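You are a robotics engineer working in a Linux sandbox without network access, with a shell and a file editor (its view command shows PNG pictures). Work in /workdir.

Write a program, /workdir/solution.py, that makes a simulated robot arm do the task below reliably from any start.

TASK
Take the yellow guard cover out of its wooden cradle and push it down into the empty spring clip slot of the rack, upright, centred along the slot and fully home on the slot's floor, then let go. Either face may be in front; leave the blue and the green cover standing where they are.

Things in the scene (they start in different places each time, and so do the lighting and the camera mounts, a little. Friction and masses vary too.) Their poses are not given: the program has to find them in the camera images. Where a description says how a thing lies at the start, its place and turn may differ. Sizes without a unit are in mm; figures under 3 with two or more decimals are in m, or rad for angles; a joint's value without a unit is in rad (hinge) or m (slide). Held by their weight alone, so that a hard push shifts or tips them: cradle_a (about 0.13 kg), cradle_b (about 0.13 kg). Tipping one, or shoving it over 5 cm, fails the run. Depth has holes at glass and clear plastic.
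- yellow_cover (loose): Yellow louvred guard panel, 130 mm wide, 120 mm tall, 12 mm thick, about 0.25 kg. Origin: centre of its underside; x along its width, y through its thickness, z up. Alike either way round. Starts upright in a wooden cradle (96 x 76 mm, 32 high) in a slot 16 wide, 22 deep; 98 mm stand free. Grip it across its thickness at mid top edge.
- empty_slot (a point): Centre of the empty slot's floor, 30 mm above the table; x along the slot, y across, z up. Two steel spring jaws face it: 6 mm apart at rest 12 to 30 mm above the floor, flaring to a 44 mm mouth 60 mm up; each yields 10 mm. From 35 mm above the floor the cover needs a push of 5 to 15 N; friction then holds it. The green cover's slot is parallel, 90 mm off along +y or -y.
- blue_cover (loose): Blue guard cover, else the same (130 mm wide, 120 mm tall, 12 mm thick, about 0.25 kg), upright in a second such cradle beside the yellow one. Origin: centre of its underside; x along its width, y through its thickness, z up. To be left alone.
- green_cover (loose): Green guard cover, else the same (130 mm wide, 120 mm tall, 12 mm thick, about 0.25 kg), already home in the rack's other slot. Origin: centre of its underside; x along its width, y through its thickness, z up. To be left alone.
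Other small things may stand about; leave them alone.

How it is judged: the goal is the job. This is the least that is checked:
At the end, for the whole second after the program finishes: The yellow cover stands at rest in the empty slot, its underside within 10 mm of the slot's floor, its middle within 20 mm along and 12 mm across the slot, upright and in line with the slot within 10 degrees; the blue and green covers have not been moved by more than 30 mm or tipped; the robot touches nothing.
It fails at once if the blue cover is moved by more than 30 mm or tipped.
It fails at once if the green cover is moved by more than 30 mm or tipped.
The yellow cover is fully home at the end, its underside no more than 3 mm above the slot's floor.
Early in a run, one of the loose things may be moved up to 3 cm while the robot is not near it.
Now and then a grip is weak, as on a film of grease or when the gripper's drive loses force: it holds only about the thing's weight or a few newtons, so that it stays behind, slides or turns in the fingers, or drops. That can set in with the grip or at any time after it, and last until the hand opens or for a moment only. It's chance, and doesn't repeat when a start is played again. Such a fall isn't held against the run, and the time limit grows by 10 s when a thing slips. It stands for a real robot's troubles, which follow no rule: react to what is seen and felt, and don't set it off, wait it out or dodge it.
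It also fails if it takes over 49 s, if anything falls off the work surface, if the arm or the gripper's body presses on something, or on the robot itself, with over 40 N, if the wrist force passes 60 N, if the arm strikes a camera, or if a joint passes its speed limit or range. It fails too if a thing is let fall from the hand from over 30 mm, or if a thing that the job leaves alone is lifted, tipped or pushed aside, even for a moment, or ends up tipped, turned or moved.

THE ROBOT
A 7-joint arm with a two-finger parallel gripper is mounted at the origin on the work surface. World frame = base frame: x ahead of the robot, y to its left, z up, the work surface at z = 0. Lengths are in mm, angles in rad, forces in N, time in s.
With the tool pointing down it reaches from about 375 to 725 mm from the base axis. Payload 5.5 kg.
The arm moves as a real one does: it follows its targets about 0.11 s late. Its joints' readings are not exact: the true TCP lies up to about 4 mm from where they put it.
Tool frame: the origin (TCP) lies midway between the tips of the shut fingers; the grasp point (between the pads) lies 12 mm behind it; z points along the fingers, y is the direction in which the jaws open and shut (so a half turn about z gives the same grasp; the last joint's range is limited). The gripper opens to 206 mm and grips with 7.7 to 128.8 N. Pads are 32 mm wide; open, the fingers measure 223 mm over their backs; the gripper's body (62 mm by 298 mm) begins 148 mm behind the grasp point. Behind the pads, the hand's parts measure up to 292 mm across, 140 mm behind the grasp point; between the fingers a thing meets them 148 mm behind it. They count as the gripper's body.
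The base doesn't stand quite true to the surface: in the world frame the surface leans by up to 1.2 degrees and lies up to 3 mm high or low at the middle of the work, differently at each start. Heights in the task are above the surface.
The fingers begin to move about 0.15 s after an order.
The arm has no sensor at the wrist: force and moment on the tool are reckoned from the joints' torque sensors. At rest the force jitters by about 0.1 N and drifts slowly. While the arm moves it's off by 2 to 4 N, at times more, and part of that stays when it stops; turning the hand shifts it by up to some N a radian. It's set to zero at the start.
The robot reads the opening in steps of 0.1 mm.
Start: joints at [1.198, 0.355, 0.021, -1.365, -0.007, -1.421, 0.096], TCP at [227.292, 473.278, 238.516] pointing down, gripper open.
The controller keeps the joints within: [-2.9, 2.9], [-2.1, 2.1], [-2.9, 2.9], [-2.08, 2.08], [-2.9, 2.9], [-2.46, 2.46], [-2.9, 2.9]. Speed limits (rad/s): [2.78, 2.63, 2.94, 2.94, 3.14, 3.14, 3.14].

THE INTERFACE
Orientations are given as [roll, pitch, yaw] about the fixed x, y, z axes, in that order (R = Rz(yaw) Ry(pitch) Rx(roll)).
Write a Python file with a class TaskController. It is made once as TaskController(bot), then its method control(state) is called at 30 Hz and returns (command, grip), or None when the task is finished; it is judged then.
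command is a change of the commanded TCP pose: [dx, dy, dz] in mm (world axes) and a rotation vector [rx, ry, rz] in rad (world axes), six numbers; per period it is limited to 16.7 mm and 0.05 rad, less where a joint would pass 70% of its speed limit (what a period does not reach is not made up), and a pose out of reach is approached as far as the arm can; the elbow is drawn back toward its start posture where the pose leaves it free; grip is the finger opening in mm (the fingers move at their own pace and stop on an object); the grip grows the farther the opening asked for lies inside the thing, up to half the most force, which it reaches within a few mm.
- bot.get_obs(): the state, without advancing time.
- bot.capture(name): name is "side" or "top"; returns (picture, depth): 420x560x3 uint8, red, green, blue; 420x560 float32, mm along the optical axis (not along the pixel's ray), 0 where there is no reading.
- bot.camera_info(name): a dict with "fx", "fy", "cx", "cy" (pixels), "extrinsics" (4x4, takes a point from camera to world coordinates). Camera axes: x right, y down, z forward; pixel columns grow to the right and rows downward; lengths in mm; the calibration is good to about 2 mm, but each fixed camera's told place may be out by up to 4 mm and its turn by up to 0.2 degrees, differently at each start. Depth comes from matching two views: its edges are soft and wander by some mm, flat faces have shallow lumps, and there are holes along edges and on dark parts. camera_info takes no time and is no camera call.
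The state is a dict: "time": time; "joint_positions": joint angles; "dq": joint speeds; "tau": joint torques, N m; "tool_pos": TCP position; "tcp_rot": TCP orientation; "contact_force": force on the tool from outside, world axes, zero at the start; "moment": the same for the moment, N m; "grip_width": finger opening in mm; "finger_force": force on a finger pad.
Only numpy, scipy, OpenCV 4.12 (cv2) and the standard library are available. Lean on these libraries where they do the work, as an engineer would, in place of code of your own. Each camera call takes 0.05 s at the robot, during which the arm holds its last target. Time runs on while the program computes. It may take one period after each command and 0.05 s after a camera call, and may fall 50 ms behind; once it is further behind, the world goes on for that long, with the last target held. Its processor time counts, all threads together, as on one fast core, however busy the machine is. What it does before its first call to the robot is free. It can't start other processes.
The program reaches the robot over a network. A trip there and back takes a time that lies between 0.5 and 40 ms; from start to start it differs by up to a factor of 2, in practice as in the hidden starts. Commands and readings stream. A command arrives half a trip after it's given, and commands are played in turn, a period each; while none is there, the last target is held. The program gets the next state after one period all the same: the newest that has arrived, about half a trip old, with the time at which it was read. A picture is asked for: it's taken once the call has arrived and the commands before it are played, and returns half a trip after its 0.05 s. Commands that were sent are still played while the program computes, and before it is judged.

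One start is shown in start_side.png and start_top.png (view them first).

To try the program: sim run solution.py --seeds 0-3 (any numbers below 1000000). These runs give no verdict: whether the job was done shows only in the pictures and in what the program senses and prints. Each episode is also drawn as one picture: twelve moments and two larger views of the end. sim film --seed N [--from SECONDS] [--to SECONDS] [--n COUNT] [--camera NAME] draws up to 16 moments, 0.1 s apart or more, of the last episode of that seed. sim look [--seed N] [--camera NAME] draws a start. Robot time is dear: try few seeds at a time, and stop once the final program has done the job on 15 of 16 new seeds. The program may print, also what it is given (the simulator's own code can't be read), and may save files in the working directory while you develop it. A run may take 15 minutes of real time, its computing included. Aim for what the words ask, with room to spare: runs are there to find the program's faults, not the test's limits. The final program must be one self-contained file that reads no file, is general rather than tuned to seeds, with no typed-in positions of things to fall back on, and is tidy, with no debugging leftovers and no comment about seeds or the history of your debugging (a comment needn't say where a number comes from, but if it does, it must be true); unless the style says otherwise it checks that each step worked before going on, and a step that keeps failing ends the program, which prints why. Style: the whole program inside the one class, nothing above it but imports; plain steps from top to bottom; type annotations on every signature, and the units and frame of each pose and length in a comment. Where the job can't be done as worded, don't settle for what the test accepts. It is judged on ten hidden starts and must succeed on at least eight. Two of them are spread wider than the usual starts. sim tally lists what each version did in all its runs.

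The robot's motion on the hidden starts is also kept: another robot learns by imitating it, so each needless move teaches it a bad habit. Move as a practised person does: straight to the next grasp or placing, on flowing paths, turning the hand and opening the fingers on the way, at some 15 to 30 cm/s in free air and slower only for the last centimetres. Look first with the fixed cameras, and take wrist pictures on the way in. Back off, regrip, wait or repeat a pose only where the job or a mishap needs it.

View /workdir/start_side.png

View /workdir/start_top.png

```bash
cd /workdir; ls -la; sim --help; sim run --help; sim look --help; sim film --help; nproc; python3 -V; python3 -c "import matplotlib"
```

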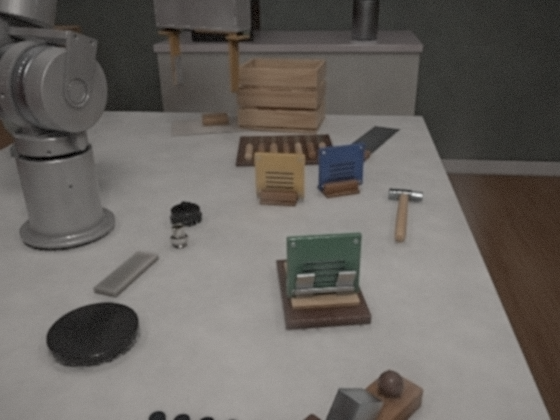

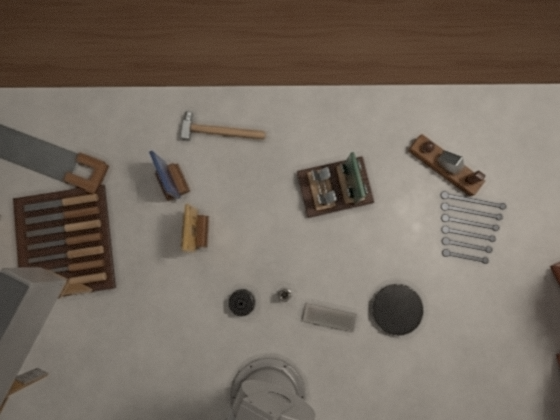

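```text
total 576
drwxr-xr-x  3 agent agent   4096 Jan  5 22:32 .
drwxr-xr-x 23 root  root    4096 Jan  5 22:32 ..
drwxr-xr-x  2 agent agent   4096 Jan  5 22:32 pics
-rw-r--r--  1 agent agent 301016 Jan  1  1970 start_side.png
-rw-r--r--  1 agent agent 272724 Jan  1  1970 start_top.png
usage: sim [-h] {run,look,film,tally} ...

positional arguments:
  {run,look,film,tally}

options:
  -h, --help            show this help message and exit
usage: sim run [-h] [--seeds SEEDS] [--film] program

positional arguments:
  program

options:
  -h, --help     show this help message and exit
  --seeds SEEDS
  --film
usage: sim look [-h] [--seed SEED] [--camera CAMERA]

options:
  -h, --help       show this help message and exit
  --seed SEED
  --camera CAMERA
usage: sim film [-h] [--seed SEED] [--from START] [--to STOP] [--n N]
                [--camera CAMERA]

options:
  -h, --help       show this help message and exit
  --seed SEED
  --from START
  --to STOP
  --n N
  --camera CAMERA
4
Python 3.13.15
Traceback (most recent call last):
  File "<string>", line 1, in <module>
    import matplotlib
ModuleNotFoundError: No module named 'matplotlib'
```

```bash
cd /workdir; mkdir -p data; cat > probe.py <<'E'
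import numpy as np, pickle, time, os
class TaskController:
    def __init__(self, bot):
        self.bot=bot
    def control(self, s):
        d={'state':s}
        for n in ('top','side'):
            d[n]=[self.bot.capture(n) for _ in range(4)]
            d[n+'_info']=self.bot.camera_info(n)
        name='data/%d.pkl'%int(abs(d['top_info']['extrinsics'][0][3])*1e4)
        pickle.dump(d,open(name,'wb'))
        print(name, s, d['top_info'], d['side_info'], self.bot.get_obs()['time'])
        return None
E
sim run probe.py --seeds 0-7; ls data pics
```

```text
seed 0: ran (1.88 s)
  peaks (forces smoothed over 0.04 s; joint_speed as a share of its limit): {'wrist_N': 0.09, 'joint_speed': 0.0}
  printed:
    data/3756049.pkl {'time': 0.0, 'joint_positions': array([ 1.19749535,  0.35517589,  0.02127286, -1.36592185, -0.00733085,
           -1.42151347,  0.09551081]), 'dq': array([-0.00080921, -0.00045885, -0.00066357, -0.00014146,  0.0002787 ,
            0.00082725,  0.00019786]), 'tau': array([-1.44386385e-01, -7.44901726e+01, -3.86498841e+00,  3.77858644e+01,
           -2.20081813e+00, -3.10810236e-02,  2.12238478e-02]), 'tool_pos': array([227.0873656 , 472.92626689, 238.10279328]), 'tcp_rot': array([-3.14153407e+00,  9.50566558e-04,  1.12302727e+00]), 'contact_force': array([0., 0., 0.]), 'moment': array([-0.0016267 , -0.00105221, -0.00244682]), 'finger_force': 0.0, 'grip_width': 205.547} {'fx': 394.14332770211286, 'fy': 394.14332770211286, 'cx': 281.07888896239484, 'cy': 214.40316205867586, 'extrinsics': array([[ 1.24397172e-02, -9.91506662e-01,  1.29459619e-01,
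             3.75604994e+02],
           [-9.99862523e-01, -1.09147785e-02,  1.24821274e-02,
            -5.03210879e+01],
           [-1.09630894e-02, -1.29597095e-01, -9.91506129e-01,
             1.20339970e+03],
           [ 0.00000000e+00,  0.00000000e+00,  0.00000000e+00,
             1.00000000e+00]])} {'fx': 523.0103851448948, 'fy': 523.0103851448948, 'cx': 277.8107431255497, 'cy': 215.2017109902839, 'extrinsics': array([[ 9.94646111e-01,  3.68373613e-02, -9.65511402e-02,
             6.39651767e+02],
           [ 1.02776969e-01, -4.50008163e-01,  8.87090496e-01,
            -1.05974421e+03],
           [-1.07707281e-02, -8.92264345e-01, -4.51384901e-01,
             5.78193029e+02],
           [ 0.00000000e+00,  0.00000000e+00,  0.00000000e+00,
             1.00000000e+00]])} 0.575
seed 1: ran (1.83 s)
  peaks (forces smoothed over 0.04 s; joint_speed as a share of its limit): {'wrist_N': 0.07, 'joint_speed': 0.0}
  printed:
    data/3966462.pkl {'time': 0.0, 'joint_positions': array([ 1.19751285,  0.35517584,  0.02126601, -1.36593914, -0.00732623,
           -1.42149959,  0.09549709]), 'dq': array([-6.90027881e-04, -8.02661392e-05,  6.51586631e-04,  9.79780504e-04,
            1.04341095e-03,  4.57693998e-05,  2.30387113e-04]), 'tau': array([-1.13547318e+00, -7.28075785e+01, -4.01687908e+00,  2.89856527e+01,
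           -2.26227247e+00,  9.71693008e-02,  2.09788936e-02]), 'tool_pos': array([227.07914758, 472.9264472 , 238.09661088]), 'tcp_rot': array([-3.14153218e+00,  9.54169904e-04,  1.12305151e+00]), 'contact_force': array([0., 0., 0.]), 'moment': array([ 0.00241454, -0.00552436,  0.00163444]), 'finger_force': 0.0, 'grip_width': 205.547} {'fx': 394.14332770211286, 'fy': 394.14332770211286, 'cx': 281.07888896239484, 'cy': 214.40316205867586, 'extrinsics': array([[ 1.46174946e-02, -9.92974226e-01,  1.17424510e-01,
             3.96646218e+02],
           [-9.99494098e-01, -1.78281184e-02, -2.63383039e-02,
            -1.57058716e+01],
           [ 2.82467150e-02, -1.16980105e-01, -9.92732481e-01,
             1.18646138e+03],
           [ 0.00000000e+00,  0.00000000e+00,  0.00000000e+00,
             1.00000000e+00]])} {'fx': 523.0103851448948, 'fy': 523.0103851448948, 'cx': 277.8107431255497, 'cy': 215.2017109902839, 'extrinsics': array([[ 9.90475263e-01,  3.99861018e-02, -1.31756837e-01,
             6.65508880e+02],
           [ 1.35753798e-01, -4.43534242e-01,  8.85916634e-01,
            -1.05496382e+03],
           [-2.30143163e-02, -8.95365003e-01, -4.44737960e-01,
             5.81325735e+02],
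           [ 0.00000000e+00,  0.00000000e+00,  0.00000000e+00,
             1.00000000e+00]])} 0.525
seed 2: ran (1.82 s)
  peaks (forces smoothed over 0.04 s; joint_speed as a share of its limit): {'wrist_N': 0.04, 'joint_speed': 0.0}
  printed:
    data/3689096.pkl {'time': 0.0, 'joint_positions': array([ 1.19750934,  0.35518376,  0.02126707, -1.36592742, -0.00733685,
           -1.42148895,  0.0955017 ]), 'dq': array([ 0.00041586,  0.0002763 ,  0.00052939, -0.00051129,  0.00019607,
            0.00027697,  0.0001037 ]), 'tau': array([ 9.15842241e-02, -7.48635982e+01, -3.84439736e+00,  2.87223369e+01,
           -2.17465532e+00, -6.04142785e-02, -3.58190428e-03]), 'tool_pos': array([227.08860075, 472.93411096, 238.09731252]), 'tcp_rot': array([-3.14154074e+00,  9.38828652e-04,  1.12304587e+00]), 'contact_force': array([0., 0., 0.]), 'moment': array([ 0.00060809,  0.00317247, -0.00172784]), 'finger_force': 0.0, 'grip_width': 205.547} {'fx': 394.14332770211286, 'fy': 394.14332770211286, 'cx': 281.07888896239484, 'cy': 214.40316205867586, 'extrinsics': array([[ 2.76963031e-03, -9.91489125e-01,  1.30160072e-01,
             3.68909650e+02],
           [-9.99027201e-01,  2.98512932e-03,  4.39970507e-02,
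            -6.11173566e+01],
           [-4.40111420e-02, -1.30155308e-01, -9.90516338e-01,
             1.18184902e+03],
           [ 0.00000000e+00,  0.00000000e+00,  0.00000000e+00,
             1.00000000e+00]])} {'fx': 523.0103851448948, 'fy': 523.0103851448948, 'cx': 277.8107431255497, 'cy': 215.2017109902839, 'extrinsics': array([[ 9.92167656e-01,  7.76997184e-02, -9.78064195e-02,
             6.38262245e+02],
           [ 1.21749670e-01, -4.26421921e-01,  8.96293124e-01,
            -1.05401363e+03],
           [ 2.79349220e-02, -9.01180947e-01, -4.32541953e-01,
             5.75976805e+02],
           [ 0.00000000e+00,  0.00000000e+00,  0.00000000e+00,
             1.00000000e+00]])} 0.5083
seed 3: ran (1.84 s)
  peaks (forces smoothed over 0.04 s; joint_speed as a share of its limit): {'wrist_N': 0.08, 'joint_speed': 0.0}
  printed:
    data/3781228.pkl {'time': 0.0, 'joint_positions': array([ 1.19749035,  0.35518179,  0.02125067, -1.36592273, -0.00732443,
           -1.42149862,  0.09550415]), 'dq': array([ 3.63293571e-05,  4.39027806e-04, -8.65792336e-05, -6.29265094e-04,
           -6.81413997e-05, -2.50482298e-04,  1.09827934e-04]), 'tau': array([ 1.25221162e+00, -7.46826644e+01, -3.24948027e+00,  3.77268592e+01,
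           -2.04996586e+00, -2.94272718e-02,  2.52902308e-02]), 'tool_pos': array([227.09871785, 472.92477144, 238.10005051]), 'tcp_rot': array([-3.14153454e+00,  9.42562321e-04,  1.12300716e+00]), 'contact_force': array([0., 0., 0.]), 'moment': array([-0.00160698, -0.002234  , -0.00341617]), 'finger_force': 0.0, 'grip_width': 205.547} {'fx': 394.14332770211286, 'fy': 394.14332770211286, 'cx': 281.07888896239484, 'cy': 214.40316205867586, 'extrinsics': array([[ 1.49868123e-02, -9.93934872e-01,  1.08944327e-01,
             3.78122886e+02],
           [-9.99823303e-01, -1.36601434e-02,  1.29136719e-02,
            -5.53351727e+01],
           [-1.13471537e-02, -1.09118612e-01, -9.93963969e-01,
             1.21143937e+03],
           [ 0.00000000e+00,  0.00000000e+00,  0.00000000e+00,
             1.00000000e+00]])} {'fx': 523.0103851448948, 'fy': 523.0103851448948, 'cx': 277.8107431255497, 'cy': 215.2017109902839, 'extrinsics': array([[ 9.89889181e-01,  9.05414808e-02, -1.09186309e-01,
             6.45483428e+02],
           [ 1.38303831e-01, -4.45223018e-01,  8.84674242e-01,
            -1.04796709e+03],
           [ 3.14874580e-02, -8.90830345e-01, -4.53243682e-01,
             5.73092049e+02],
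           [ 0.00000000e+00,  0.00000000e+00,  0.00000000e+00,
             1.00000000e+00]])} 0.5333
seed 4: ran (1.89 s)
  peaks (forces smoothed over 0.04 s; joint_speed as a share of its limit): {'wrist_N': 0.08, 'joint_speed': 0.0}
  printed:
    data/4075352.pkl {'time': 0.0, 'joint_positions': array([ 1.19751105,  0.35517629,  0.02126569, -1.36592294, -0.00732613,
           -1.42150388,  0.09548902]), 'dq': array([-0.00018526, -0.00039276, -0.00044144,  0.00027395,  0.00035087,
           -0.00043346, -0.00012003]), 'tau': array([-7.94886542e-01, -6.34859766e+01, -3.87623892e+00,  3.80506027e+01,
           -2.25052373e+00,  1.24550719e-01, -9.09891822e-03]), 'tool_pos': array([227.0823619 , 472.9319687 , 238.10223369]), 'tcp_rot': array([-3.14153110e+00,  9.42758938e-04,  1.12305734e+00]), 'contact_force': array([0., 0., 0.]), 'moment': array([ 0.00634525, -0.00455743,  0.00681408]), 'finger_force': 0.0, 'grip_width': 205.547} {'fx': 394.14332770211286, 'fy': 394.14332770211286, 'cx': 281.07888896239484, 'cy': 214.40316205867586, 'extrinsics': array([[-2.58690421e-02, -9.92744317e-01,  1.17428759e-01,
             4.07535292e+02],
           [-9.99665229e-01,  2.56345574e-02, -3.50698327e-03,
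            -4.16143283e+01],
           [ 4.71303463e-04, -1.17480169e-01, -9.93075117e-01,
             1.21346267e+03],
           [ 0.00000000e+00,  0.00000000e+00,  0.00000000e+00,
             1.00000000e+00]])} {'fx': 523.0103851448948, 'fy': 523.0103851448948, 'cx': 277.8107431255497, 'cy': 215.2017109902839, 'extrinsics': array([[ 9.96285243e-01,  1.30436859e-02, -8.51209551e-02,
             6.39363703e+02],
           [ 8.12222607e-02, -4.70757262e-01,  8.78516104e-01,
            -1.04136983e+03],
           [-2.86122196e-02, -8.82166347e-01, -4.70067950e-01,
             5.85884080e+02],
           [ 0.00000000e+00,  0.00000000e+00,  0.00000000e+00,
             1.00000000e+00]])} 0.5833
seed 5: ran (1.82 s)
  peaks (forces smoothed over 0.04 s; joint_speed as a share of its limit): {'wrist_N': 0.04, 'joint_speed': 0.0}
  printed:
    data/3802741.pkl {'time': 0.0, 'joint_positions': array([ 1.19750608,  0.35517718,  0.02126593, -1.36593826, -0.0073257 ,
           -1.42150667,  0.09548687]), 'dq': array([-3.16038929e-04, -6.90732763e-04,  4.61038593e-04,  8.76689827e-05,
            3.57218235e-04, -1.30764322e-03, -1.57635770e-04]), 'tau': array([-1.70141896e-01, -7.50460962e+01, -3.98697794e+00,  2.86710938e+01,
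           -2.22234469e+00, -7.86021467e-02,  3.05451887e-02]), 'tool_pos': array([227.08111899, 472.92215886, 238.09619837]), 'tcp_rot': array([-3.14153237e+00,  9.61731466e-04,  1.12305480e+00]), 'contact_force': array([0., 0., 0.]), 'moment': array([-0.00053625,  0.00143536,  0.0023009 ]), 'finger_force': 0.0, 'grip_width': 205.547} {'fx': 394.14332770211286, 'fy': 394.14332770211286, 'cx': 281.07888896239484, 'cy': 214.40316205867586, 'extrinsics': array([[-5.55210023e-03, -9.92826073e-01,  1.19438533e-01,
             3.80274133e+02],
           [-9.99920220e-01,  6.86716623e-03,  1.06016405e-02,
            -5.81864766e+01],
           [-1.13457894e-02, -1.19370143e-01, -9.92784993e-01,
             1.21493274e+03],
           [ 0.00000000e+00,  0.00000000e+00,  0.00000000e+00,
             1.00000000e+00]])} {'fx': 523.0103851448948, 'fy': 523.0103851448948, 'cx': 277.8107431255497, 'cy': 215.2017109902839, 'extrinsics': array([[ 9.91808541e-01,  4.52730966e-02, -1.19441052e-01,
             6.47137951e+02],
           [ 1.27223205e-01, -4.33618146e-01,  8.92070378e-01,
            -1.06599304e+03],
           [-1.14050193e-02, -8.99958693e-01, -4.35825969e-01,
             5.81102308e+02],
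           [ 0.00000000e+00,  0.00000000e+00,  0.00000000e+00,
             1.00000000e+00]])} 0.5167
seed 6: ran (1.86 s)
  peaks (forces smoothed over 0.04 s; joint_speed as a share of its limit): {'wrist_N': 0.11, 'joint_speed': 0.0}
  printed:
    data/3893783.pkl {'time': 0.0, 'joint_positions': array([ 1.19750429,  0.35516947,  0.02126688, -1.36592934, -0.00733625,
           -1.42149401,  0.09549887]), 'dq': array([ 4.91670577e-07, -4.69706294e-04, -5.62683027e-05,  3.62952086e-05,
            7.28593986e-05, -1.04767117e-04,  4.37839358e-04]), 'tau': array([-1.19590522e+00, -7.32933313e+01, -4.06136383e+00,  3.79625057e+01,
           -2.29577728e+00,  6.25784232e-02,  4.87574082e-03]), 'tool_pos': array([227.09013714, 472.93108671, 238.10406942]), 'tcp_rot': array([-3.14153982e+00,  9.31575235e-04,  1.12304340e+00]), 'contact_force': array([0., 0., 0.]), 'moment': array([0.00279155, 0.00101588, 0.00129474]), 'finger_force': 0.0, 'grip_width': 205.547} {'fx': 394.14332770211286, 'fy': 394.14332770211286, 'cx': 281.07888896239484, 'cy': 214.40316205867586, 'extrinsics': array([[ 1.77403987e-02, -9.90901480e-01,  1.33414896e-01,
             3.89378311e+02],
           [-9.99803350e-01, -1.87637881e-02, -6.41723952e-03,
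            -3.70180419e+01],
           [ 8.86222097e-03, -1.33274815e-01, -9.91039497e-01,
             1.18580553e+03],
           [ 0.00000000e+00,  0.00000000e+00,  0.00000000e+00,
             1.00000000e+00]])} {'fx': 523.0103851448948, 'fy': 523.0103851448948, 'cx': 277.8107431255497, 'cy': 215.2017109902839, 'extrinsics': array([[ 9.93797980e-01,  3.77262422e-02, -1.04605479e-01,
             6.49935498e+02],
           [ 1.10379893e-01, -4.48748550e-01,  8.86815098e-01,
            -1.03338737e+03],
           [-1.34853561e-02, -8.92861394e-01, -4.50129621e-01,
             5.69180676e+02],
           [ 0.00000000e+00,  0.00000000e+00,  0.00000000e+00,
             1.00000000e+00]])} 0.55
seed 7: ran (1.84 s)
  peaks (forces smoothed over 0.04 s; joint_speed as a share of its limit): {'wrist_N': 0.04, 'joint_speed': 0.0}
  printed:
    data/3512124.pkl {'time': 0.0, 'joint_positions': array([ 1.19749105,  0.35518541,  0.02125999, -1.36593981, -0.00732905,
           -1.42150391,  0.09549838]), 'dq': array([ 6.06844790e-06,  8.21881171e-05,  6.84468043e-04, -6.60516083e-04,
            5.11452018e-04,  8.89255912e-04, -4.59922301e-04]), 'tau': array([ 5.11935013e-01, -7.52786007e+01, -3.75664928e+00,  2.86978534e+01,
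           -2.15349813e+00, -1.12700076e-01,  2.28284403e-02]), 'tool_pos': array([227.09219183, 472.91611574, 238.09183189]), 'tcp_rot': array([-3.14153823e+00,  9.68254951e-04,  1.12302318e+00]), 'contact_force': array([0., 0., 0.]), 'moment': array([-0.00340758,  0.002282  ,  0.00618209]), 'finger_force': 0.0, 'grip_width': 205.547} {'fx': 394.14332770211286, 'fy': 394.14332770211286, 'cx': 281.07888896239484, 'cy': 214.40316205867586, 'extrinsics': array([[ 2.89148492e-02, -9.87658835e-01,  1.53928417e-01,
             3.51212418e+02],
           [-9.99172459e-01, -2.41512232e-02,  3.27278879e-02,
            -5.61044565e+01],
           [-2.86064281e-02, -1.54747357e-01, -9.87539836e-01,
             1.19181004e+03],
           [ 0.00000000e+00,  0.00000000e+00,  0.00000000e+00,
             1.00000000e+00]])} {'fx': 523.0103851448948, 'fy': 523.0103851448948, 'cx': 277.8107431255497, 'cy': 215.2017109902839, 'extrinsics': array([[ 9.94755762e-01,  3.09795161e-02, -9.74743211e-02,
             6.27207133e+02],
           [ 1.01079255e-01, -4.43307741e-01,  8.90652138e-01,
            -1.06958860e+03],
           [-1.56191488e-02, -8.95833978e-01, -4.44114316e-01,
             5.65180410e+02],
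           [ 0.00000000e+00,  0.00000000e+00,  0.00000000e+00,
             1.00000000e+00]])} 0.5333
8 run
data:
3512124.pkl
3689096.pkl
3756049.pkl
3781228.pkl
3802741.pkl
3893783.pkl
3966462.pkl
4075352.pkl

pics:
```

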